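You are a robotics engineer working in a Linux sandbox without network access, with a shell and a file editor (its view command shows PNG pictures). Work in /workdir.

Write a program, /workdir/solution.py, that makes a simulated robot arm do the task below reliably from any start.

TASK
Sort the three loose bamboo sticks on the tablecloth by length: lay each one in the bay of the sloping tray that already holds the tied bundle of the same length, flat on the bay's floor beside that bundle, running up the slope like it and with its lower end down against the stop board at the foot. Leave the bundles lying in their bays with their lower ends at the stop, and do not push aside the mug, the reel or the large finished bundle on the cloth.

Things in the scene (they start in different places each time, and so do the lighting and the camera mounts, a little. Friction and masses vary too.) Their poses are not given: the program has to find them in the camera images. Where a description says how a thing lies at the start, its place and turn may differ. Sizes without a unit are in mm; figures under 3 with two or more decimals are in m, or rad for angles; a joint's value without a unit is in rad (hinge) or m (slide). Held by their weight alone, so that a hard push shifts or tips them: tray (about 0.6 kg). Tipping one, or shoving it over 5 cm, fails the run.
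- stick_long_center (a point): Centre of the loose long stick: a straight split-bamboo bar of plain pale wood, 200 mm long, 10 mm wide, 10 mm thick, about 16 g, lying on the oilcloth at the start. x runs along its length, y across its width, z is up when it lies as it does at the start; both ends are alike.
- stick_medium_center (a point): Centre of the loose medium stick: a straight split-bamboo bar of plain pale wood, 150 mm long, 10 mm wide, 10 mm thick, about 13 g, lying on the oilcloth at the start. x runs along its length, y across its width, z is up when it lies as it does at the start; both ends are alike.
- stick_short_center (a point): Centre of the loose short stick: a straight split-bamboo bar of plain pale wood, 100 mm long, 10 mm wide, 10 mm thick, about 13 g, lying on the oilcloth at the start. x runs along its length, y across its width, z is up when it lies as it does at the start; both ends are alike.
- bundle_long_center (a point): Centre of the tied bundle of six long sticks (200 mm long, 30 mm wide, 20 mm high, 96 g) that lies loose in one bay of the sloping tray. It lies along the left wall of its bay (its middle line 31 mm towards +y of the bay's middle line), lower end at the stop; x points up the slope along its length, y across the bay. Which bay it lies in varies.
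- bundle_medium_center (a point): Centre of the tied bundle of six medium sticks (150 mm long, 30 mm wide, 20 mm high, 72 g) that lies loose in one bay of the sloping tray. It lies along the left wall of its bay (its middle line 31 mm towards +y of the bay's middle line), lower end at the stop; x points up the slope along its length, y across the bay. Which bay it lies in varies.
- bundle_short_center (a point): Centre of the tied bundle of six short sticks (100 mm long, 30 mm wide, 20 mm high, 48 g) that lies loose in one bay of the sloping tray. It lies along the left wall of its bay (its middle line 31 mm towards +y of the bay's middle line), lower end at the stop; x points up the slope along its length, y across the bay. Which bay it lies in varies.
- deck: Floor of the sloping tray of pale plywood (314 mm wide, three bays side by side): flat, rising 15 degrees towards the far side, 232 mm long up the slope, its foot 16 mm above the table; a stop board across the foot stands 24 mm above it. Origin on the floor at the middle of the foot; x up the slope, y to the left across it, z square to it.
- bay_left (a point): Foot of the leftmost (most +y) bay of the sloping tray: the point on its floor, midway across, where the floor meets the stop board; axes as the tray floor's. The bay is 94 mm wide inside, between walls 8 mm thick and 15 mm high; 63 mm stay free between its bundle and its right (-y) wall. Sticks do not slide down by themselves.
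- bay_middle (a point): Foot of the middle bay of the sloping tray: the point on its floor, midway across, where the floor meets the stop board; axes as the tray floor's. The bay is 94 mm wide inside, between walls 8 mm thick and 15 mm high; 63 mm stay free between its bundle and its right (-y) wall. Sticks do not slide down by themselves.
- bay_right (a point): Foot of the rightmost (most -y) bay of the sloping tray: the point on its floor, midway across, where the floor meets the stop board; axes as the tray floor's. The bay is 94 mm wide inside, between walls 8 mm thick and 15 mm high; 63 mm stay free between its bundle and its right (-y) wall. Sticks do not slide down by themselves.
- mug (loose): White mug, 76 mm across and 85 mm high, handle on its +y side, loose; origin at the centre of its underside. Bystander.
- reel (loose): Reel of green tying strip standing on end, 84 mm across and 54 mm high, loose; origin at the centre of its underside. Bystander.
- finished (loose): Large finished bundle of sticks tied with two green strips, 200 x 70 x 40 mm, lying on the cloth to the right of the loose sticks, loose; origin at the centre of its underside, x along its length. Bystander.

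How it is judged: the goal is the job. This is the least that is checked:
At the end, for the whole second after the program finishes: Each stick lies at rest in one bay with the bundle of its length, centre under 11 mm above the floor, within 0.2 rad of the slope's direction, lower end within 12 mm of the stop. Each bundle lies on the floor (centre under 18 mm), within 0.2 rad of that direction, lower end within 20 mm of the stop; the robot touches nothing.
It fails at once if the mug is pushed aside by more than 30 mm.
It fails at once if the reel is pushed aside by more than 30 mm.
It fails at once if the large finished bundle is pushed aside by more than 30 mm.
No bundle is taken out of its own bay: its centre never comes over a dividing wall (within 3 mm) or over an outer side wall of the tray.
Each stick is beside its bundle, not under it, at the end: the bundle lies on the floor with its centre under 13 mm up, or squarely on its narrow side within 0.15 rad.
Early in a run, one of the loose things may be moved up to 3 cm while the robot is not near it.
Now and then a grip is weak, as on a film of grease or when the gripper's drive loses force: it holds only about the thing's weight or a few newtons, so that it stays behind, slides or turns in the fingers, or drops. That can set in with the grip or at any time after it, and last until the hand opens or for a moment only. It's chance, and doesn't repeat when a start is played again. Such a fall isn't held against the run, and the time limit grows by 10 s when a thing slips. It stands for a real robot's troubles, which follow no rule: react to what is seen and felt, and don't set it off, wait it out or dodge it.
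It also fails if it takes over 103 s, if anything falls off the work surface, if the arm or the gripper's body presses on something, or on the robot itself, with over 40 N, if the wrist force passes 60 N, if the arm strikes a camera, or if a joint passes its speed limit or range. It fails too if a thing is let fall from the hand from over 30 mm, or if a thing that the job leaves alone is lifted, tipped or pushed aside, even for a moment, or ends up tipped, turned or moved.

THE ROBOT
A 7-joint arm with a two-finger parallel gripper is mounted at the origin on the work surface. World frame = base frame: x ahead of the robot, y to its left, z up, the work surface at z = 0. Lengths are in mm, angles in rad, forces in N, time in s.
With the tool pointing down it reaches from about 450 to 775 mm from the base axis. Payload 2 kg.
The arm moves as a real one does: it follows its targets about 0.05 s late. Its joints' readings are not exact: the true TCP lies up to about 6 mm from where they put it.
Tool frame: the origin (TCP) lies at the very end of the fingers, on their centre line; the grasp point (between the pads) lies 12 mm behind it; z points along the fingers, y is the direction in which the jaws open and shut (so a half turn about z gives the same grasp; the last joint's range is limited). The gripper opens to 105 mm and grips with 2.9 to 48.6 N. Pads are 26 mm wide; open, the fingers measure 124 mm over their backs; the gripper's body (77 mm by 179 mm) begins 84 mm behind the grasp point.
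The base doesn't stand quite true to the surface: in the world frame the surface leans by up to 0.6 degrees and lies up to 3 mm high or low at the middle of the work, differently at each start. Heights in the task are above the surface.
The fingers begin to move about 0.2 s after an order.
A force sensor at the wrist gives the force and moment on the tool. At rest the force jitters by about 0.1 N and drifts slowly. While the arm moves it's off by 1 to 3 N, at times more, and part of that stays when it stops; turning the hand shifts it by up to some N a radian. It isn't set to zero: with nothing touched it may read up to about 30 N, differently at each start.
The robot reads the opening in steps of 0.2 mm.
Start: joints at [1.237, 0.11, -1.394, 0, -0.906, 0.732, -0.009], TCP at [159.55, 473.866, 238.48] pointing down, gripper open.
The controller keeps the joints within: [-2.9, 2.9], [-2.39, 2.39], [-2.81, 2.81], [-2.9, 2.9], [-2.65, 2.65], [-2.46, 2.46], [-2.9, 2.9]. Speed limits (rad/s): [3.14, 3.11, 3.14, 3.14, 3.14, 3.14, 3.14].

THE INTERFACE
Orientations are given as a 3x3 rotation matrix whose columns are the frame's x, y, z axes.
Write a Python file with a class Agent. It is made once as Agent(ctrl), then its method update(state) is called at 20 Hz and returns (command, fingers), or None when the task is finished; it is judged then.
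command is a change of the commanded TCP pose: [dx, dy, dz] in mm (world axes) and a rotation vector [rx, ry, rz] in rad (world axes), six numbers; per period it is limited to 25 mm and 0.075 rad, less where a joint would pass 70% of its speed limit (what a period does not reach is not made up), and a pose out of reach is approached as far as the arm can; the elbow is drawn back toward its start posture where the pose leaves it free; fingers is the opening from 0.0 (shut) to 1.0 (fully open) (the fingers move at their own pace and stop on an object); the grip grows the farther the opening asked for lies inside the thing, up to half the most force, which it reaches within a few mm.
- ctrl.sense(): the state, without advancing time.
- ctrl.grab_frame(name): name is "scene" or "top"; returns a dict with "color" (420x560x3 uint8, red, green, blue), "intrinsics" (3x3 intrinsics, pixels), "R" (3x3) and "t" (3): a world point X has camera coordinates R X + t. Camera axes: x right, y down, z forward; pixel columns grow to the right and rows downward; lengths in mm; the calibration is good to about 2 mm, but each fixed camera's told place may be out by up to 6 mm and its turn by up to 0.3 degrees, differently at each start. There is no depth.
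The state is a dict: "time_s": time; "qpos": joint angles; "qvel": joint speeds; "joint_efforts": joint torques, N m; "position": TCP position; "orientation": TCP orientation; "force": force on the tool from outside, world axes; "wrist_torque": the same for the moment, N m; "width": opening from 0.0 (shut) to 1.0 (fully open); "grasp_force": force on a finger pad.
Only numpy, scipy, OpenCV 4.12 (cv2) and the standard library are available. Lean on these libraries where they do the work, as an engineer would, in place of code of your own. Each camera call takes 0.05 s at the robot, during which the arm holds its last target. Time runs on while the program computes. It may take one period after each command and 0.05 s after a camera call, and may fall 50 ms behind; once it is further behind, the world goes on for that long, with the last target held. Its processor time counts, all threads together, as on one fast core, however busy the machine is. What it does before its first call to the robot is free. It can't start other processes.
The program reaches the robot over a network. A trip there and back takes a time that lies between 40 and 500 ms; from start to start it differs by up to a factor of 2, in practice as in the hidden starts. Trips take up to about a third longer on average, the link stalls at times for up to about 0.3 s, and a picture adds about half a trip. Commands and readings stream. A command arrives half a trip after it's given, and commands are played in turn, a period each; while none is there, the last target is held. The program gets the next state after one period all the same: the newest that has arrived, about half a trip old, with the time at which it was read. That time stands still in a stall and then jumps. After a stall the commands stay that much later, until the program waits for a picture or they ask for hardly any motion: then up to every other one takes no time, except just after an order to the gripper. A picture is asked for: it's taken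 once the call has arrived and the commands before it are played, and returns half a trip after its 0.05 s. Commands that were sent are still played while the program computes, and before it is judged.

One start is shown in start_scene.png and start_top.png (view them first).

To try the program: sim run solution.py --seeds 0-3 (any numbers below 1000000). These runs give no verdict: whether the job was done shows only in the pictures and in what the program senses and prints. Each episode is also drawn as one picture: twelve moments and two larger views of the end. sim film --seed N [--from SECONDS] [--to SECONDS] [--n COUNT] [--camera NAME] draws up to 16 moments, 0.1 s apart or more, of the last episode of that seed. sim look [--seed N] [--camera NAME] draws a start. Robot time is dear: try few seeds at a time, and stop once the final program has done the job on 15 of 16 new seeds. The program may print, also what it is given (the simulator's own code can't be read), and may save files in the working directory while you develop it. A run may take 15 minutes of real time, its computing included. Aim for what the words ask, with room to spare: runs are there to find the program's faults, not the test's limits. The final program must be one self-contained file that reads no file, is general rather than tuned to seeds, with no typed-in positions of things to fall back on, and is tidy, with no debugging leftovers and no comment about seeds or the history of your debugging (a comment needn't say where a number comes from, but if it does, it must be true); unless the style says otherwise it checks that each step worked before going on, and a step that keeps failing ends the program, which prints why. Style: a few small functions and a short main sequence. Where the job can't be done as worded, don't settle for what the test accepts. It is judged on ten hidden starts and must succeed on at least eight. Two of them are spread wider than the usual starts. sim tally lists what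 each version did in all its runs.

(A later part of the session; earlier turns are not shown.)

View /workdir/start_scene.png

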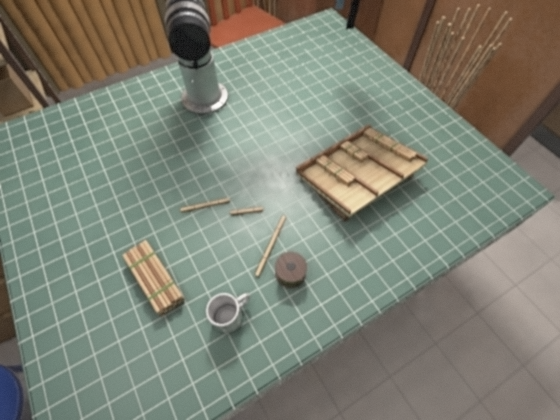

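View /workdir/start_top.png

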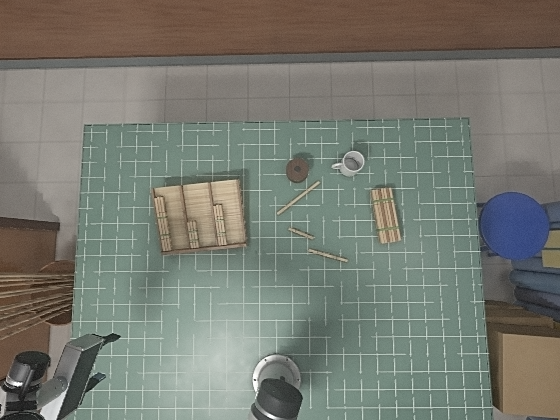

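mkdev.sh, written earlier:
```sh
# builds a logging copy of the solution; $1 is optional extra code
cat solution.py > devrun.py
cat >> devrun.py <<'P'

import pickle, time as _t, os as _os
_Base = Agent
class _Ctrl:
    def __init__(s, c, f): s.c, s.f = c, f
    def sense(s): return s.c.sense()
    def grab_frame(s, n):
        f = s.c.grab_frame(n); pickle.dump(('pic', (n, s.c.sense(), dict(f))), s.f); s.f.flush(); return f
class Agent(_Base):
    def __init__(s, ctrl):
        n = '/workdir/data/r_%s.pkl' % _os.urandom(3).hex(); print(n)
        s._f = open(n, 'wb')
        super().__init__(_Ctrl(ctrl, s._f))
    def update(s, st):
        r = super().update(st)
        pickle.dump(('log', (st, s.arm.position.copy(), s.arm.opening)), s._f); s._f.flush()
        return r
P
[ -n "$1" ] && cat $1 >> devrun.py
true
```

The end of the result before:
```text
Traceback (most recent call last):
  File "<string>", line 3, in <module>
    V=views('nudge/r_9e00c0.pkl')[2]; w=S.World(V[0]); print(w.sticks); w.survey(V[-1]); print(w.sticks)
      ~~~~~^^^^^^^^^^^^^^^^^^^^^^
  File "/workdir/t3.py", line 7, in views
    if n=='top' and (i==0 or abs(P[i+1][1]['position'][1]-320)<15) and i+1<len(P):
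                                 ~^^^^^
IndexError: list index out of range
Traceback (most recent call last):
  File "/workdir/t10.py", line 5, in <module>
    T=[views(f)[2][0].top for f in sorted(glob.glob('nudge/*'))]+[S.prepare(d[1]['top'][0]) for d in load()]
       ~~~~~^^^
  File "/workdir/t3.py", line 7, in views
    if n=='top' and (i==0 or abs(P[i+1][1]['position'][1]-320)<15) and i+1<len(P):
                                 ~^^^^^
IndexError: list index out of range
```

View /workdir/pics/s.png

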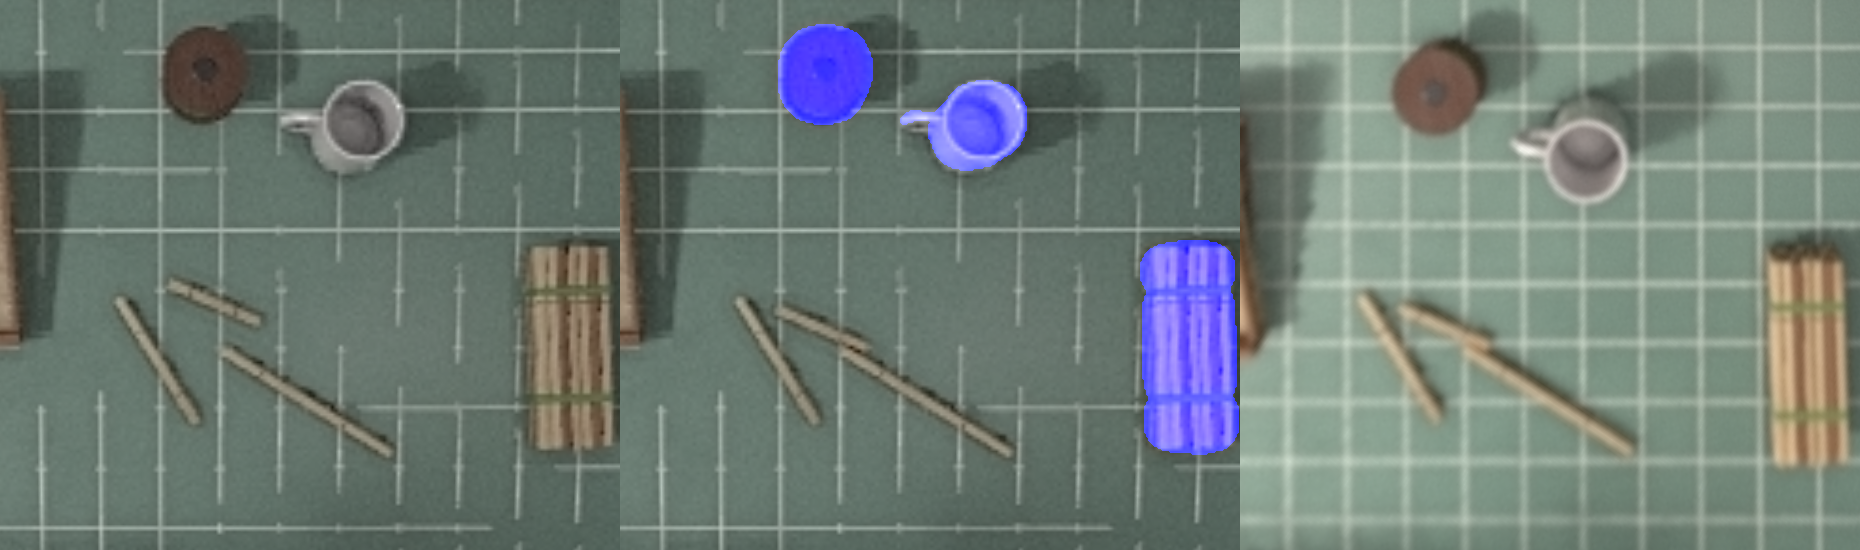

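```bash
cd /workdir && cat solution.py && awk 'length>120' solution.py
```

```bash
cd /workdir && cat t3.py dev.py t10.py t6.py t7.py t5.py mkdev.sh; ls nudge runs
```

```text
"""Lay three bamboo sticks in the tray bays that hold the bundles of the same length.

The cameras say where things are to within several millimetres; the heights of the cloth and
of the tray's floor, and the place of the stop board, are then found by touch. After every
attempt the scene is surveyed afresh, so a stick that slipped is fetched from wherever it lies.
Lengths are in mm, angles in rad, forces in N. A stick is a 2x3 array: the ends of its axis.
"""
from collections import Counter, namedtuple
from itertools import permutations

import cv2
import numpy as np
from scipy import ndimage, optimize
from scipy.spatial.transform import Rotation

# Sticks and tray. Tray coordinates: x up the slope from the stop, y to the left, z off the floor.
LENGTHS = (200, 150, 100)
THICK = 10.0
SLOPE = np.radians(15)
FOOT_Z, DECK_LENGTH, HALF_WIDTH = 16.0, 232.0, 157.0
BAYS = (102.0, 0.0, -102.0)
BUNDLE_Y, LANE_Y = 31.0, -15.5      # from a bay's middle to its bundle and to the free lane beside it
TRAY_CORNERS = np.array([[x, side * HALF_WIDTH, z] for side in (1, -1) for x, z in
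                         ((-10, 24), (0, 24), (DECK_LENGTH, 15), (DECK_LENGTH, -6), (-10, -14))])

# Robot.
PERIOD = 0.05
STROKE, FINGER = 105.0, 9.5         # widest opening, thickness of a fingertip
REACH = 755.0                       # a little short of the limit with the tool pointing down
CARRY_Z = 125.0                     # clears the mug and the top of the tray
LOOKOUT = np.array([240.0, 320.0, 170.0])   # here the arm hides nothing from either camera
SHOW_X, SHOW_Z = 320.0, 135.0       # here both cameras see the far end of a held stick
SHOW_OVERHANG = 36.0                # ... if it sticks out at least this far
ATTEMPTS = 5                        # per stick
UP = np.array([0.0, 0.0, 1.0])

# Maps of the work area share this grid of world x, y.
CELL = 2.0
GRID = np.stack(np.meshgrid(np.arange(140, 900, CELL), np.arange(-600, 650, CELL), indexing="ij"), -1)

View = namedtuple("View", "top scene tray")     # two frames and the tray's (x, y, yaw)
# margin: room on either side of a finger; overhang: how much of the stick lies ahead of the TCP;
# graze: height of what a finger that is a little off might land on; depth: how far below the stick to feel.
Grasp = namedtuple("Grasp", "point axes opening margin overhang graze depth")


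class Retry(Exception):
    """A step did not work; look again and have another go."""


class Failure(Exception):
    """The job cannot go on."""


# ---------------------------------------------------------------- geometry

def unit(v):
    return v / np.linalg.norm(v)


def mesh(xs, ys, z=0.0):
    return np.stack(np.broadcast_arrays(np.asarray(xs)[:, None], np.asarray(ys)[None], z), -1)


def grid_at(z):
    return mesh(GRID[:, 0, 0], GRID[0, :, 1], z)


def lookup(chart, points):
    """Values of a map on GRID under the given world points."""
    return ndimage.map_coordinates(chart, np.moveaxis((points[..., :2] - GRID[0, 0]) / CELL, -1, 0), order=1)


def sloping(yaw):
    return Rotation.from_euler("ZY", [yaw, -SLOPE]).as_matrix()


def from_tray(tray, points):
    return np.asarray(points) @ sloping(tray[2]).T + [tray[0], tray[1], FOOT_Z]


def to_tray(tray, points):
    return (points - [tray[0], tray[1], FOOT_Z]) @ sloping(tray[2])


def footprint(stick, width):
    """Mask on GRID of a band along a stick."""
    a, b = np.round((stick[:, 1::-1] - GRID[0, 0, ::-1]) / CELL).astype(int).tolist()
    return cv2.line(np.zeros(GRID.shape[:2], np.uint8), a, b, 1, int(width / CELL)) > 0


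def span(stick):
    return np.linalg.norm(stick[1] - stick[0])


def on_cloth(stick):
    return stick[:, 2].max() < THICK


def tray_relief(tray, bays):
    """Height map of the tray with its walls and bundles; zero on the cloth."""
    yaw = tray[2]
    ahead, y = np.moveaxis((GRID - tray[:2]) @ [[np.cos(yaw), -np.sin(yaw)], [np.sin(yaw), np.cos(yaw)]], -1, 0)
    x = ahead / np.cos(SLOPE)
    height = np.full(x.shape, 15.0)
    for length, bay in bays.items():
        height[np.abs(y - bay) < 47] = 0
        height[(np.abs(y - bay - BUNDLE_Y) < 16) & (x < length)] = 20
    height[x < -3] = 24
    inside = (np.abs(y) < HALF_WIDTH) & (x > -16) & (x < DECK_LENGTH)
    return inside * (FOOT_Z + x * np.sin(SLOPE) + height / np.cos(SLOPE))


def resting(relief, length, x, y, yaw):
    """The stick centred over x, y, let down on the relief as low as it goes."""
    heading = np.array([np.cos(yaw), np.sin(yaw)])
    along = np.linspace(-0.47, 0.47, 48) * length
    slopes = np.linspace(-0.8, 0.8, 81)
    lifts = (lookup(relief, [x, y] + along[:, None] * heading) - slopes[:, None] * along).max(1)
    best = lifts.argmin()
    return [x, y, lifts[best] + THICK / 2] + np.outer([-length / 2, length / 2], unit(np.r_[heading, slopes[best]]))


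# ---------------------------------------------------------------- vision

def prepare(frame):
    """Add log colours, their brightness, and 'wood', a map of warm colour that shadows barely affect."""
    log = np.log(frame["color"].astype(np.float32) + 12)
    frame = dict(frame, log=log, light=log @ np.float32([0.3, 0.6, 0.1]),
                 wood=cv2.GaussianBlur(log[..., 0] - log[..., 1:].mean(2), (0, 0), 0.6))
    frame["wood"] -= np.median(sample(frame, "wood", grid_at(0.0)[::8, ::8]))
    return frame


def shifted(frame, gap):
    return dict(frame, t=frame["t"] + frame["R"] @ gap)


def project(frame, points):
    p = (points @ frame["R"].T + frame["t"]) @ frame["intrinsics"].T
    return (p[..., :2] / p[..., 2:]).astype(np.float32)


def sample(frame, layer, points):
    return cv2.remap(frame[layer], project(frame, points), None, cv2.INTER_LINEAR, borderMode=cv2.BORDER_REPLICATE)


def disc(diameter):
    return cv2.getStructuringElement(cv2.MORPH_ELLIPSE, (int(diameter / CELL) | 1,) * 2)


def grow(mask, distance):
    return cv2.dilate(np.uint8(mask), np.ones((2 * int(distance / CELL) + 1,) * 2)) > 0


def rough_tray(top):
    """The tray's pose from the wooden blob of its size."""
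    blobs = cv2.morphologyEx((sample(top, "wood", grid_at(45.0)) > 0.18).astype(np.uint8), cv2.MORPH_OPEN, disc(110))
    for outline in cv2.findContours(blobs, cv2.RETR_EXTERNAL, cv2.CHAIN_APPROX_SIMPLE)[0]:
        centre, size, angle = cv2.minAreaRect(GRID[outline[:, 0, 1], outline[:, 0, 0]].astype(np.float32))
        if abs(min(size) - 240) < 40 and abs(max(size) - 320) < 40:
            yaw = np.radians((angle + 90 * (size[0] > size[1]) + 90) % 180 - 90)
            return np.array([centre[0] - 110 * np.cos(yaw), centre[1] - 110 * np.sin(yaw), yaw])
    raise Failure("the tray is not in view")


def find_tray(top):
    """Fit the tray's outline to the edge between wood and cloth, allowing for colour bleed."""
    tray = rough_tray(top)
    hull = TRAY_CORNERS[cv2.convexHull(project(top, from_tray(tray, TRAY_CORNERS)), returnPoints=False)[:, 0]]
    points, normals = [], []
    for a, b in zip(hull, np.roll(hull, -1, 0)):
        along = unit(project(top, from_tray(tray, b)) - project(top, from_tray(tray, a)))
        inner = np.linspace(a, b, int(np.linalg.norm(b - a) / 6) + 2)[1:-1]
        points += list(inner)
        normals += [(along[1], -along[0])] * len(inner)
    points, normals = np.array(points), np.array(normals)
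    for reach in (8, 4, 3):
        start = project(top, from_tray(tray, points))
        rays = start[:, None] + np.linspace(-reach, reach, 33)[:, None] * normals[:, None]
        profile = ndimage.map_coordinates(top["wood"], rays.T[::-1], order=1).T
        level = (np.median(profile[:, 0]) + profile[:, -4:].mean(1, keepdims=True)) / 2
        edge = ((profile > level).mean(1) * 2 - 1) * reach

        def miss(v):
            return ((project(top, from_tray(v, points)) - start) * normals).sum(1) + v[3] - edge

        def slopes(v):
            return optimize.approx_fprime(v, miss, [0.3, 0.3, 0.003, 0.1])

        tray = optimize.least_squares(miss, [*tray, 0], slopes, loss="cauchy", f_scale=0.5, x_scale="jac").x[:3]
    return tray


def camera_gap(top, scene, tray):
    """How far off the scene camera puts the tray from where the top camera does."""
    deck = from_tray(tray, mesh(np.arange(-30.0, 260), np.arange(-190.0, 190), 12.0))
    template = sample(top, "wood", deck)[40:-50, 30:-45]
    match = cv2.matchTemplate(sample(scene, "wood", deck), template, cv2.TM_CCOEFF_NORMED)
    i, j = np.unravel_index(match.argmax(), match.shape)
    return sloping(tray[2]) @ [i - 40, j - 30, 0]


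def match_bundles(view):
    """Each length's bay, told by how far up the slope the bundles' lengthwise stripes run."""
    def stripes(bay, start):
        patch = mesh(np.arange(start, start + 38, CELL), bay + np.arange(12, 38, CELL), 20.0)
        return np.abs(np.diff(sample(view.top, "log", from_tray(view.tray, patch)).mean(2), 2, axis=1)).mean()

    energy = np.array([[stripes(bay, start) for start in (108, 158)] for bay in BAYS])
    order = max(permutations(range(3)), key=lambda o: energy[o[0]].sum() + energy[o[1], 0])
    return {length: BAYS[bay] for length, bay in zip(LENGTHS, order)}


def straight_runs(points, width):
    """Split a cloud of cells into straight bars of about this width; yields them as sticks on the cloth."""
    angles = np.radians(np.arange(0, 180, 1.5))
    normals = np.stack([np.cos(angles), np.sin(angles)])
    while len(points) > 60:
        across = points @ normals
        bins = np.round((across - across.min()) / CELL).astype(int)
        votes = np.stack([np.bincount(b, minlength=bins.max() + 1) for b in bins.T]).astype(float)
        votes = ndimage.gaussian_filter1d(votes, width / 4 / CELL, mode="constant")
        k, j = np.unravel_index(votes.argmax(), votes.shape)
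        near = np.flatnonzero(np.abs(bins[:, k] - j) * CELL <= 0.65 * width)
        along = points[near] @ [-normals[1, k], normals[0, k]]
        run = max(np.split(near[along.argsort()], np.flatnonzero(np.diff(np.sort(along)) > 2 * width) + 1), key=len)
        centre = points[run].mean(0)
        axis = np.linalg.svd(points[run] - centre, full_matrices=False)[2][0]
        along = (points[run] - centre) @ axis
        if len(run) * CELL ** 2 > 6 * np.ptp(along):
            yield np.c_[centre + np.outer([along.min(), along.max()], axis), [THICK / 2] * 2]
        points = np.delete(points, run, 0)


def bars_in(mask, width):
    blobs = ndimage.value_indices(ndimage.label(grow(mask, 2))[0] * mask, ignore_value=0)
    return [bar for cells in blobs.values() for bar in straight_runs(GRID[cells], width)]


def scan_cloth(top, tray):
    """The bars on the cloth as told by brightness and as told by colour, and a mask of the bystanders.

    Brightness is sharp enough to part a stick from a close neighbour; colour is blurred but survives glare.
    """
    points = grid_at(8.0)
    wood = cv2.GaussianBlur(sample(top, "wood", points), (0, 0), 1)
    light = cv2.GaussianBlur(sample(top, "light", points), (0, 0), 0.8)
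    outline = cv2.convexHull(np.int32(16 * project(top, from_tray(tray, TRAY_CORNERS))))
    top = dict(top, tray=cv2.fillConvexPoly(np.zeros_like(top["wood"]), outline, 1, shift=4))
    parked_arm = (GRID[..., 0] < LOOKOUT[0] + 10) & (GRID[..., 1] > LOOKOUT[1] - 70)
    hidden = (sample(top, "tray", points) > 0.2) | parked_arm

    glare = cv2.morphologyEx(wood, cv2.MORPH_OPEN, np.ones((65, 65)))
    broad = cv2.morphologyEx(wood, cv2.MORPH_OPEN, disc(54))
    bulky = (broad - glare > 0.06) & (broad > cv2.dilate(broad, np.ones((21, 21))) / 2) & ~hidden
    bulky = grow(cv2.morphologyEx(np.uint8(bulky), cv2.MORPH_OPEN, disc(36)), 2)
    white = cv2.morphologyEx(cv2.morphologyEx(light, cv2.MORPH_OPEN, disc(6)), cv2.MORPH_TOPHAT, disc(30)) > 0.3
    with_handle = ndimage.binary_propagation(bulky, mask=bulky | (white & (wood < 0.13)))

    bright = (cv2.morphologyEx(light, cv2.MORPH_TOPHAT, disc(18)) > 0.13) & (wood > 0.1) & ~bulky & ~hidden
    warm = (wood - broad > 0.065) & ~grow(bulky | hidden, 4)
    return bars_in(bright, 10), bars_in(warm, 18), with_handle


def with_change(frame, old, tray, old_tray):
    """Compare a frame with an old one, allowing for the tray's shift.

    Adds 'change', 0 to 1 where there is wood that looks new, and 'brighter', the signed difference.
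    """
    def excess(before):
        before = cv2.GaussianBlur(before, (0, 0), 0.7)
        high, low = (before + cv2.dilate(before, None)) / 2, (before + cv2.erode(before, None)) / 2
        return np.maximum(now - high, low - now).max(2)

    now = cv2.GaussianBlur(frame["log"], (0, 0), 0.7)
    quad = mesh([0, DECK_LENGTH], [-HALF_WIDTH, HALF_WIDTH], 10.0).reshape(4, 3)
    shift = cv2.getPerspectiveTransform(project(old, from_tray(old_tray, quad)), project(frame, from_tray(tray, quad)))
    aligned = cv2.warpPerspective(old["log"], shift, now.shape[1::-1])
    change = np.clip(np.minimum(excess(old["log"]), excess(aligned)) / 0.06, 0, 1) * (frame["wood"] > 0.1)
    edges = cv2.morphologyEx(aligned.mean(2), cv2.MORPH_GRADIENT, np.ones((3, 3)))      # these flicker
    brighter = np.clip((frame["log"] - aligned).mean(2), -0.3, 0.3) / (1 + (edges / 0.25) ** 2)
    return dict(frame, change=cv2.GaussianBlur(change, (0, 0), 0.8), brighter=brighter)


def likeliest_bar(evidence, length):
    """The x, y, yaw of the bar of this length that covers the most evidence."""
    coarse = np.float32(evidence[::2, ::2])
    half = int(length / CELL / 4)
    found = []
    for yaw in np.radians(np.arange(-90, 90, 4)):
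        dx, dy = round(half * np.cos(yaw)), round(half * np.sin(yaw))
        kernel = cv2.line(np.zeros((2 * half + 1,) * 2, np.float32), (half - dy, half - dx), (half + dy, half + dx), 1)
        _, score, _, (j, i) = cv2.minMaxLoc(cv2.filter2D(coarse, -1, kernel / kernel.sum()))
        found.append((score, *GRID[2 * i, 2 * j], yaw))
    return np.array(max(found)[1:])


def cover_change(frames, relief, length, guess):
    """Shift a resting stick until it covers the change in both frames; returns it and the share covered."""
    def stick(v):
        return resting(relief, length, v[0], v[1], v[2] / length)

    def uncovered(v):
        line = np.linspace(*stick(v), 50)[None]
        return 1 - np.mean([sample(frame, "change", line).mean() for frame in frames])

    start = guess * [1, 1, length]
    fit = optimize.minimize(uncovered, start, method="Nelder-Mead", options=dict(
        initial_simplex=start + 6 * np.vstack([np.zeros(3), np.eye(3)]), xatol=0.5, fatol=2e-3))
    return stick(fit.x), 1 - fit.fun


def sharpen(top, layer, relief, length, stick):
    """Move a rough stick onto its top face, which is lighter than its rim; returns the contrast and the stick."""
    template = np.zeros((length + 9, 19), np.float32)
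    template[4:-4, :4] = template[4:-4, -4:] = -1 / 8
    template[4:-4, 6:13] = 1 / 7
    template[:3, 6:13] = template[-3:, 6:13] = -0.5
    template[5:8, 6:13] = template[-8:-5, 6:13] = 0.5 + 1 / 7
    ahead, aside = np.arange(-20.0, 21), np.arange(-14.0, 15)
    patch = mesh(np.arange(-length / 2 - 24, length / 2 + 25), np.arange(-23.0, 24), THICK / 2)
< truncated lines 323-422 >
...)]
        self.take_least(length, [(-contrast, stick) for contrast, stick in fits])

    def take_least(self, length, fits):
        """Of (misfit, bar) pairs, take the best new bar as this stick; returns whether there was one."""
        fits = [fit for fit in fits if self.is_new(fit[1])]
        if fits:
            self.sticks[length] = min(fits, key=lambda fit: fit[0])[1]
        return bool(fits)

    def find_anywhere(self, length, frames):
        evidence = sum(sample(frame, "change", grid_at(self.relief + 8)) for frame in frames)
        for other in self.sticks.values():
            evidence[footprint(other, 36)] = 0
        stick, seen = cover_change(frames, self.relief, length, likeliest_bar(evidence, length))
        if seen > 0.65 and self.is_new(stick):
            self.sticks[length] = sharpen(frames[0], "brighter", self.relief, length, stick)[1]

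    def in_place(self, length, stick):
        low, high = sorted(to_tray(self.view.tray, stick) - [0, self.bays[length] + LANE_Y, 0], key=lambda p: p[0])
        # Shadows blur how far up the slope a stick lies, so a touch on the stop counts for more than the picture.
        down = -6 < low[0] < 22 if length in self.at_stop else abs(low[0]) < 7 and max(low[2], high[2]) < THICK
        return down and abs(high[1] - low[1]) < 0.13 * length and max(abs(low[1]), abs(high[1])) < 30

    def obstacles(self, length):
        """Height map of everything but this stick."""
        chart = np.where(self.bystanders & ~footprint(self.sticks[length], 16), 60.0, self.relief)
        for other in set(self.sticks) - {length}:
            chart = chart + THICK * footprint(self.sticks[other], THICK)
        return chart

    def plan_grasp(self, length):
        """The grasp with room for the fingers that is nearest the stick's middle and within reach."""
        def merit(grasp):
            return (min(grasp.margin, 11) - 0.06 * abs(grasp.overhang - length / 2)
                    - 2 * (grasp.overhang < SHOW_OVERHANG) - 0.2 * max(np.linalg.norm(grasp.point) - REACH, 0))

        stick, chart = self.sticks[length], self.obstacles(length)
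        centre, axis = stick.mean(0), unit(stick[1] - stick[0])
        axis = np.copysign(1, axis[0]) * axis
        ground = sloping(self.view.tray[2])[:, 2] if lookup(self.relief, centre[None])[0] > 0 else UP
        side = unit(np.cross(ground, axis))
        axes = np.c_[axis, side, np.cross(axis, side)]
        return max((fit_fingers(chart, centre + axes @ [ahead, 0, -THICK / 2], axes, length / 2 - ahead)
                    for ahead in np.linspace(-1, 1, 13) * (length / 2 - 23)), key=merit)

    def place_to_show(self, grasp, goal):
        """The spot on the way to the goal where the held stick's far end has bare cloth behind it."""
        def cost(spot):
            window = tip_window(spot, grasp.overhang)[::3, ::3]
            clutter = sum((sample(frame, "wood", window) > 0.12).sum() for frame in self.view[:2])
            return np.linalg.norm(spot - grasp.point) + np.linalg.norm(spot - goal) + 20 * clutter

        return min((np.array([SHOW_X, y, SHOW_Z]) for y in range(-240, 200, 20)), key=cost)


# ---------------------------------------------------------------- motion

class Arm:
    """Motions as generators that yield one (command, fingers) a period."""

    def __init__(self, state):
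        self.state = state
        self.position, self.rotation = state["position"], state["orientation"]     # as commanded
        self.opening = STROKE

    def step(self, position, rotation):
        command = np.r_[position - self.position, Rotation.from_matrix(rotation @ self.rotation.T).as_rotvec()]
        self.position, self.rotation = position, rotation
        yield command, self.opening / STROKE

    def wait(self, seconds):
        for _ in range(round(seconds / PERIOD)):
            yield from self.step(self.position, self.rotation)

    def wait_for(self, condition, seconds):
        for _ in range(round(seconds / PERIOD)):
            if condition():
                return True
            yield from self.wait(PERIOD)
        return False

    def move(self, position, axes=None, speed=290.0, watch=lambda: None):
        """Ease along a straight line; the fingers end up pointing against the z of the given axes."""
        def ease(steps):
            return (1 - np.cos(np.linspace(0, np.pi, steps + 1))) / 2

        start, first = self.position, self.rotation
        turn = Rotation.from_matrix((first if axes is None else axes * [-1, 1, -1]) @ first.T).as_rotvec()
        path = start + np.outer(ease(20), position - start)
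        base_angle = np.arctan2(path[:, 1], path[:, 0])
        joint_rate = 20 * np.abs(np.diff([base_angle, base_angle - turn[2] * ease(20)])).max()      # base and wrist
        distance = np.linalg.norm(position - start)
        seconds = max(distance / speed, np.sqrt(distance / 300), np.linalg.norm(turn) / 0.9, joint_rate / 1.85, PERIOD)
        for u in ease(int(np.ceil(seconds / PERIOD)))[1:]:
            watch()
            yield from self.step(start + u * (position - start), Rotation.from_rotvec(u * turn).as_matrix() @ first)

    def reach(self, position, axes, **how):
        """Move, wait until the arm is there, and make up for any motion that the controller cut short."""
        def arrived():
            if np.linalg.norm(self.state["force"] - free) > 15:
                raise Retry("the hand ran into something")
            return (np.linalg.norm(self.state["position"] - position) < 3 and np.abs(self.state["qvel"]).max() < 0.04
                    and Rotation.from_matrix(self.state["orientation"] @ self.rotation.T).magnitude() < 0.015)

        free = self.state["force"]
        for _ in range(3):
            yield from self.move(position, axes, **how)
            if (yield from self.wait_for(arrived, 1.5)):
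                return
            self.position, self.rotation = self.state["position"], self.state["orientation"]
        raise Failure(f"the arm cannot get to {position.round()}")

    def feel(self, direction, distance, force, speed, back):
        """Creep until something pushes back with this force, then draw back so far.

        Returns the place of the touch, or None if there was none within the distance.
        """
        forces = []
        for _ in range(3):
            yield from self.wait(PERIOD)
            forces.append(self.state["force"])
        rest, start = np.mean(forces, 0), self.position
        for _ in range(int((distance / speed + 3) / PERIOD)):
            lead = (self.position - self.state["position"]) @ direction
            if (rest - self.state["force"]) @ direction > force:
                touch = self.position - lead * direction
                yield from self.step(touch - back * direction, self.rotation)
                if back:
                    yield from self.wait_for(lambda: (touch - self.state["position"]) @ direction > back / 3, 1.5)
                return touch
            if (self.state["position"] - start) @ direction > distance:
                break
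            # The target never gets far ahead of the arm, so a stalled link cannot build up a hard push.
            yield from self.step(self.position + direction * speed * PERIOD * (lead < 3.3), self.rotation)
        return None

    def fingers(self, opening):
        """Open or shut the fingers and wait until they have done so or have met something."""
        self.opening = opening
        yield from self.wait(0.4)
        yield from self.wait_for(lambda: abs(self.width() - opening) < 2
                                 or (opening == 0 and self.state["grasp_force"] > 15), 1.2)

    def width(self):
        return self.state["width"] * STROKE

    def check_grip(self, when):
        if not 0.88 * THICK < self.width() < 1.5 * THICK:
            raise Retry(f"no stick in the hand {when}")


# ---------------------------------------------------------------- the job

class Agent:
    def __init__(self, ctrl):
        self.ctrl = ctrl
        self.arm = Arm(ctrl.sense())
        self.world = None
        self.gap = np.zeros(3)  # from the top camera's coordinates to the scene camera's
        self.offset = None      # from the top camera's coordinates to the arm's, in x and y
        self.cloth_z = 0.0      # the arm's reading with the fingertips on the cloth
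        self.doubt = 11.0       # extra allowance on cloth_z until the cloth has been touched
        self.steps = self.sort_sticks()

    def update(self, state):
        self.arm.state = state
        try:
            return next(self.steps, None)
        except Failure as reason:
            print("Giving up:", reason)
            return None

    def sort_sticks(self):
        attempts = Counter()
        yield from self.survey()
        while todo := set(self.world.sticks) - self.world.laid:
            grasps = {length: self.world.plan_grasp(length) for length in todo}
            length = max(todo, key=lambda n: (grasps[n].margin > 3, attempts[n] > 0, min(grasps[n].margin, 11), n))
            attempts[length] += 1
            if attempts[length] > ATTEMPTS:
                raise Failure(f"the {length} mm stick is not in its place after {ATTEMPTS} attempts")
            try:
                yield from self.pick(length, grasps[length], recheck=attempts[length] <= 2)
                overhang = yield from self.inspect(length, grasps[length])
                yield from self.lay(length, overhang)
            except Retry as reason:
                print(f"The {length} mm stick: {reason}")
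            yield from self.withdraw()
            yield from self.survey()
        if self.world.missing():
            raise Failure(f"the {self.world.missing()[0]} mm stick is nowhere to be seen")
        print("All three sticks lie beside their bundles.")

    def picture(self, name):
        frame = prepare(self.ctrl.grab_frame(name))
        return shifted(frame, self.gap) if name == "scene" else frame

    def survey(self):
        """Stand aside and find the tray and the sticks."""
        self.arm.opening = 40
        yield from self.arm.move(LOOKOUT, sloping(0.3))
        # The scene picture comes first, so that whatever moves after the top one differs from it.
        scene, top = self.picture("scene"), self.picture("top")
        tray = find_tray(top)
        if self.world is None:
            self.gap = camera_gap(top, scene, tray)
            self.offset = 0.35 * self.gap * [1, 1, 0]       # the top camera is the more trustworthy of the two
            self.world = World(View(top, shifted(scene, self.gap), tray))
        else:
            self.world.survey(View(top, scene, tray))

    def pick(self, length, grasp, recheck):
        """Feel down to what the stick lies on, grip it and lift it."""
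        arm, stick = self.arm, self.world.sticks[length]
        normal = grasp.axes[:, 2]
        point = grasp.point + self.offset + self.cloth_z * UP
        hover, above = grasp.graze + 6 + self.doubt, max(CARRY_Z - point[2], 60)
        arm.opening = grasp.opening
        yield from arm.move(point + above * normal, grasp.axes)
        yield from arm.move(point + max(hover, 50) * normal)
        if recheck and on_cloth(stick) and has_moved(stick, self.world.view.scene, self.picture("scene")):
            raise Retry("something has moved beside the hand")
        yield from arm.reach(point + hover * normal, grasp.axes, speed=70)
        touch = yield from arm.feel(-normal, hover + grasp.depth + self.doubt / 2, force=2.5, speed=6.5, back=2)
        if touch is None and on_cloth(stick):
            raise Retry("the cloth was not felt")
        yield from arm.fingers(0)
        arm.check_grip("after closing")
        self.world.handled.add(length)
        self.world.at_stop.discard(length)
        if on_cloth(stick) and abs(touch[2] - point[2]) < 6 + self.doubt:
            self.cloth_z, self.doubt = touch[2], 0.0
        yield from arm.move(point + above * normal)
        arm.check_grip("after lifting")

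    def inspect(self, length, grasp):
        """Show the stick to both cameras; returns how far its far end is ahead of the TCP."""
        arm, world = self.arm, self.world
        if grasp.overhang < SHOW_OVERHANG:
            return grasp.overhang
        goal = from_tray(world.view.tray, [length / 2, world.bays[length], 0])
        yield from arm.reach(world.place_to_show(grasp, goal), sloping(0))
        arm.check_grip("on the way")
        held_at = arm.state["position"] - self.cloth_z * UP
        top, scene = (find_tip(self.picture(name), held_at, grasp.overhang) for name in ("top", "scene"))
        yield from arm.wait(PERIOD)
        arm.check_grip("on the way")
        if top is None or scene is None or np.linalg.norm(top - scene) > 25 or abs(top[0] - grasp.overhang) > 35:
            yield from self.put_down()
            raise Retry("it has turned or slid in the fingers")
        self.offset[1] = -top[1]
        return top[0]

    def put_down(self):
        """Set the stick on the cloth, holding it lightly so that it can turn flat."""
        arm = self.arm
        arm.opening = THICK - 0.8
        yield from arm.move(np.r_[arm.position[:2], self.cloth_z + 14], np.eye(3), speed=70)
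        yield from arm.feel(-UP, 20, force=2.5, speed=6.5, back=1.5)

    def lay(self, length, overhang):
        """Touch the floor short of the stop, skim down the slope to the stop, and set the stick down."""
        arm, tray = self.arm, self.world.view.tray
        axes = sloping(tray[2])
        slope, normal = axes[:, 0], axes[:, 2]
        start = from_tray(tray, [length - overhang + 16, self.world.bays[length] + LANE_Y, 2])
        start += [0, self.offset[1], self.cloth_z]
        yield from arm.reach(start + 50 * normal, axes)
        yield from arm.reach(start + 8 * normal, axes, speed=50, watch=lambda: arm.check_grip("over the tray"))
        floor = yield from arm.feel(-normal, 20, force=4, speed=6.5, back=3.5)
        arm.check_grip("at the floor")
        if floor is None:
            raise Retry("the tray's floor was not felt")
        # The tray slides under very little force, hence the light touch and the short search.
        stop = yield from arm.feel(-slope, 22, force=0.9, speed=4.5, back=0)
        arm.check_grip("at the stop")
        if stop is not None and (start - stop) @ slope > 5:
            self.world.at_stop.add(length)
            print(f"The {length} mm stick met the stop after {(start - stop) @ slope:.0f} mm")
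        yield from arm.move(arm.position - 3 * normal)

    def withdraw(self):
        """Let go without knocking the neighbours and rise clear of everything."""
        arm = self.arm
        if arm.opening < THICK and arm.width() > THICK / 2:
            yield from arm.fingers(arm.width() + 8)
        if arm.position[2] < CARRY_Z:
            yield from arm.move(arm.position - arm.rotation[:, 2] * (CARRY_Z - arm.position[2]))
```

```text
from dev import *
import solution as S, sys
np.set_printoptions(precision=2,suppress=True,linewidth=200)
def views(f):
    L,P=read(f); out=[]; gap=None
    for i,(n,st,fr) in enumerate(P):
        if n=='top' and (i==0 or abs(P[i+1][1]['position'][1]-320)<15) and i+1<len(P):
            top=S.prepare(fr); q=S.find_tray(top); sc=P[i+1][2]
            if gap is None: gap=S.camera_gap(top,S.prepare(sc),q)
            out.append(S.View(top,S.prepare(dict(sc,t=sc['t']+sc['R']@gap)),q))
    return L,P,out
if __name__=='__main__':
  rows=[]
  G=S.mesh(np.arange(250,-30,-.7),np.arange(170,-170,-.7),10.)
  for f in sys.argv[1:]:
    L,P,V=views(f); v=V[-1]; r=[]
    for k in(0,1):
        fr=S.with_change(v[k],V[0][k],v.tray,V[0].tray); W=S.from_tray(v.tray,G)
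        r+=[S.sample(fr,'color',W),np.dstack([(S.sample(fr,'change',W)*255).astype('u1')]*3)]
    r=np.hstack(r)
    for x in(0,100,150,200): r[int((250-x)/.7),::4]=(0,0,255)
    rows.append(r)
  save('s',np.vstack(rows))
import numpy as np, pickle, glob, cv2
def load(): return [pickle.load(open(f,'rb')) for f in sorted(glob.glob('/workdir/data/c_*.pkl'))]
def ortho(fr,z,x0=250,x1=950,y0=-550,y1=650,s=1.0,img=None):
    X,Y=np.meshgrid(np.arange(x1,x0,-s),np.arange(y1,y0,-s),indexing='ij')
    P=np.stack([X,Y,np.full_like(X,z)],-1)@fr['R'].T+fr['t']; p=P@fr['intrinsics'].T
    return cv2.remap(fr['color'] if img is None else img,(p[...,0]/p[...,2]).astype('f4'),(p[...,1]/p[...,2]).astype('f4'),cv2.INTER_CUBIC)
def save(n,im): cv2.imwrite('/workdir/pics/'+n+'.png',im[...,::-1] if im.ndim==3 else im)
def read(fn):
    f=open(fn,'rb'); L=[];P=[]
    while True:
        try: k,v=pickle.load(f)
        except Exception: return L,P
        if not isinstance(k,str): return k,v
        (L if k=='log' else P).append(v)
# synthetic nudges: move one stick's pixels, keep the crowded results
from t3 import *
from multiprocessing import Pool
cv2.setNumThreads(1)
T=[views(f)[2][0].top for f in sorted(glob.glob('nudge/*'))]+[S.prepare(d[1]['top'][0]) for d in load()]
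cal=T[-1]; T+=[S.prepare(dict(cal,color=cv2.imread('pics/look_%d.png'%k)[...,::-1].copy())) for k in range(3,27)]
def work(k):
    rng=np.random.default_rng(k); top=T[k]; q=S.find_tray(top); v0=S.View(top,top,q); w=S.World(v0); base=dict(w.sticks); out=[]; tries=0
    solid=(w.relief>0)|cv2.erode(np.uint8(w.bystanders),np.ones((5,5))).astype(bool)
    for _ in range(60):
        tries+=1
        L=rng.choice(S.LENGTHS); s=base[L]; a=rng.uniform(0,6.28); d=rng.uniform(15,30)*np.array([np.cos(a),np.sin(a),0])
        n=S.Rotation.from_rotvec([0,0,rng.uniform(-.15,.15)]).apply(s-s.mean(0))+s.mean(0)+d
        occ=solid.copy()
        for o in base:
            if o!=L: occ|=S.footprint(base[o],8)
        gap=S.lookup(cv2.distanceTransform(np.uint8(~occ),cv2.DIST_L2,3)*2,np.linspace(*n)).min()-5
        if gap<0: tries-=1; continue
        if gap>14: continue
        pa,pb=S.project(top,s+[0,0,3]),S.project(top,n+[0,0,3])
        m=cv2.line(np.zeros((420,560),'u1'),*map(tuple,np.int32(pa*16)),1,9,shift=4)
        bg=cv2.inpaint(top['color'],m,3,cv2.INPAINT_TELEA).astype('f4'); res=top['color']-bg
        M=cv2.estimateAffinePartial2D(np.vstack([pa,pa.mean(0)]),np.vstack([pb,pb.mean(0)]),method=cv2.LMEDS)[0]
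        t=S.prepare(dict(top,color=np.clip(bg+cv2.warpAffine(res,M,(560,420),flags=cv2.INTER_CUBIC),0,255).astype('u1')))
        w.survey(S.View(t,t,S.find_tray(t))); truth={**base,L:n}
        err={l:(round(min(np.abs(w.sticks[l]-x).max() for x in(truth[l],truth[l][::-1]))) if l in w.sticks else -1) for l in truth}
        found=dict(w.sticks); ms=[]
        while w.sticks:
            g={l:w.plan_grasp(l).margin for l in w.sticks}; l=max(g,key=lambda l:(min(g[l],11),l)); ms.append(round(g[l])); w.sticks.pop(l)
        im=S.sample(t,'color',S.grid_at(8.))
        for x in found.values(): im[S.footprint(x,2)]=(255,0,0)
        i,j=((n.mean(0)[:2]-S.GRID[0,0])/2).astype(int)
        out.append((k,L,round(gap),err,ms,np.pad(im,((90,90),(90,90),(0,0)))[i:i+180,j:j+180][::-1,::-1]))
    return tries,out
R=Pool(4).map(work,range(len(T))); O=[o for r in R for o in r[1]]; print(sum(r[0] for r in R),'nudges',len(O),'crowded')
bad=[o for o in O if max(o[3].values())>10 or min(o[3].values())<0]; tight=[o for o in O if min(o[4])<4 and not any(o is b for b in bad)]
print(len(bad),'misread',len(tight),'tight')
for o in (bad+tight)[:40]: print(o[:5])
ims=[o[5] for o in (bad+tight)[:40]]; ims+=[np.zeros((180,180,3),'u1')]*(40-len(ims))
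save('s',cv2.resize(np.vstack([np.hstack(ims[i:i+8]) for i in range(0,40,8)]),None,fx=1.35,fy=1.35))
from t3 import *
import time
VV=[(views(f)[2][0],views(f)[2][-1]) for f in sorted(glob.glob('nudge/*'))]
for st,F in load():
    top=S.prepare(F['top'][0]); q=S.find_tray(top); sc=F['scene'][0]; g=S.camera_gap(top,S.prepare(sc),q)
    v=S.View(top,S.prepare(dict(sc,t=sc['t']+sc['R']@g)),q); VV.append((v,v))
ims=[]
ln=lambda B:[round(np.linalg.norm(b[1]-b[0])) for b in B]
for a,b in VV:
    w=S.World(a); w.survey(a); t=time.process_time(); w.survey(b); t=time.process_time()-t
    r=S.scan_cloth(b.top,b.tray); G={L:w.plan_grasp(L) for L in S.LENGTHS}
    print(ln(r[0]),'->',ln(w.sticks.values()),[np.round(G[L][3:6]).astype(int).tolist() for L in G],round(t,2))
    im=S.sample(b.top,'color',S.grid_at(8.)); im[w.bystanders,2]=255
    for s in w.sticks.values(): im[S.footprint(s,2)]=(255,0,0)
    ims.append(im[70:350,40:400][::-1,::-1])
save('s',cv2.resize(np.vstack([np.hstack(ims[i:i+4]) for i in (0,4,8,12)]),None,fx=1.4,fy=1.4))
from t3 import *
cal=load()[0][1]['top'][0]; ims=[]
for k in range(3,27):
    top=S.prepare(dict(cal,color=cv2.imread('pics/look_%d.png'%k)[...,::-1].copy()))
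    try:
        q=S.find_tray(top); w=S.World(S.View(top,top,q))
    except S.Failure as e: print(k+97,e); continue
    G={L:w.plan_grasp(L) for L in S.LENGTHS}
    print(k+97,(S.rough_tray(top)-q).round(2),''.join({200:'L',150:'M',100:'S'}[L] for L in sorted(w.bays,key=w.bays.get,reverse=True)),[round(np.linalg.norm(b[1]-b[0])) for b in w.sticks.values()],[np.round(G[L][3:6]).astype(int).tolist() for L in G])
from t3 import *
import time
for f in sys.argv[1:]:
    print(f); L,P,V=views(f); w=S.World(V[0]); w.handled={200,150,100}
    for v in V[1:]: w.at_stop={200,150,100}; w.survey(v)
# builds a logging copy of the solution; $1 is optional extra code
cat solution.py > devrun.py
cat >> devrun.py <<'P'

import pickle, time as _t, os as _os
_Base = Agent
class _Ctrl:
    def __init__(s, c, f): s.c, s.f = c, f
    def sense(s): return s.c.sense()
    def grab_frame(s, n):
        f = s.c.grab_frame(n); pickle.dump(('pic', (n, s.c.sense(), dict(f))), s.f); s.f.flush(); return f
class Agent(_Base):
    def __init__(s, ctrl):
        n = '/workdir/data/r_%s.pkl' % _os.urandom(3).hex(); print(n)
        s._f = open(n, 'wb')
        super().__init__(_Ctrl(ctrl, s._f))
    def update(s, st):
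        r = super().update(st)
        pickle.dump(('log', (st, s.arm.position.copy(), s.arm.opening)), s._f); s._f.flush()
        return r
P
[ -n "$1" ] && cat $1 >> devrun.py
true
nudge:
r_02528b.pkl
r_31cdb8.pkl
r_6fa665.pkl
r_90bba4.pkl
r_9b05a4.pkl
r_9e00c0.pkl
r_a619ec.pkl
r_a9c3f1.pkl
r_be3982.pkl
r_c99d3a.pkl
r_d7dd37.pkl

runs:
r_0d7bd1.pkl
r_1e4526.pkl
r_217364632.pkl
r_217382644.pkl
r_217716843.pkl
r_217720297.pkl
r_217775092.pkl
r_27db4f.pkl
r_4fb5c7.pkl
r_67faf5.pkl
r_935bb5.pkl
r_afbc7b.pkl
r_b3c09a.pkl
r_c8c52e.pkl
r_d178e0.pkl
r_d7e125.pkl
```

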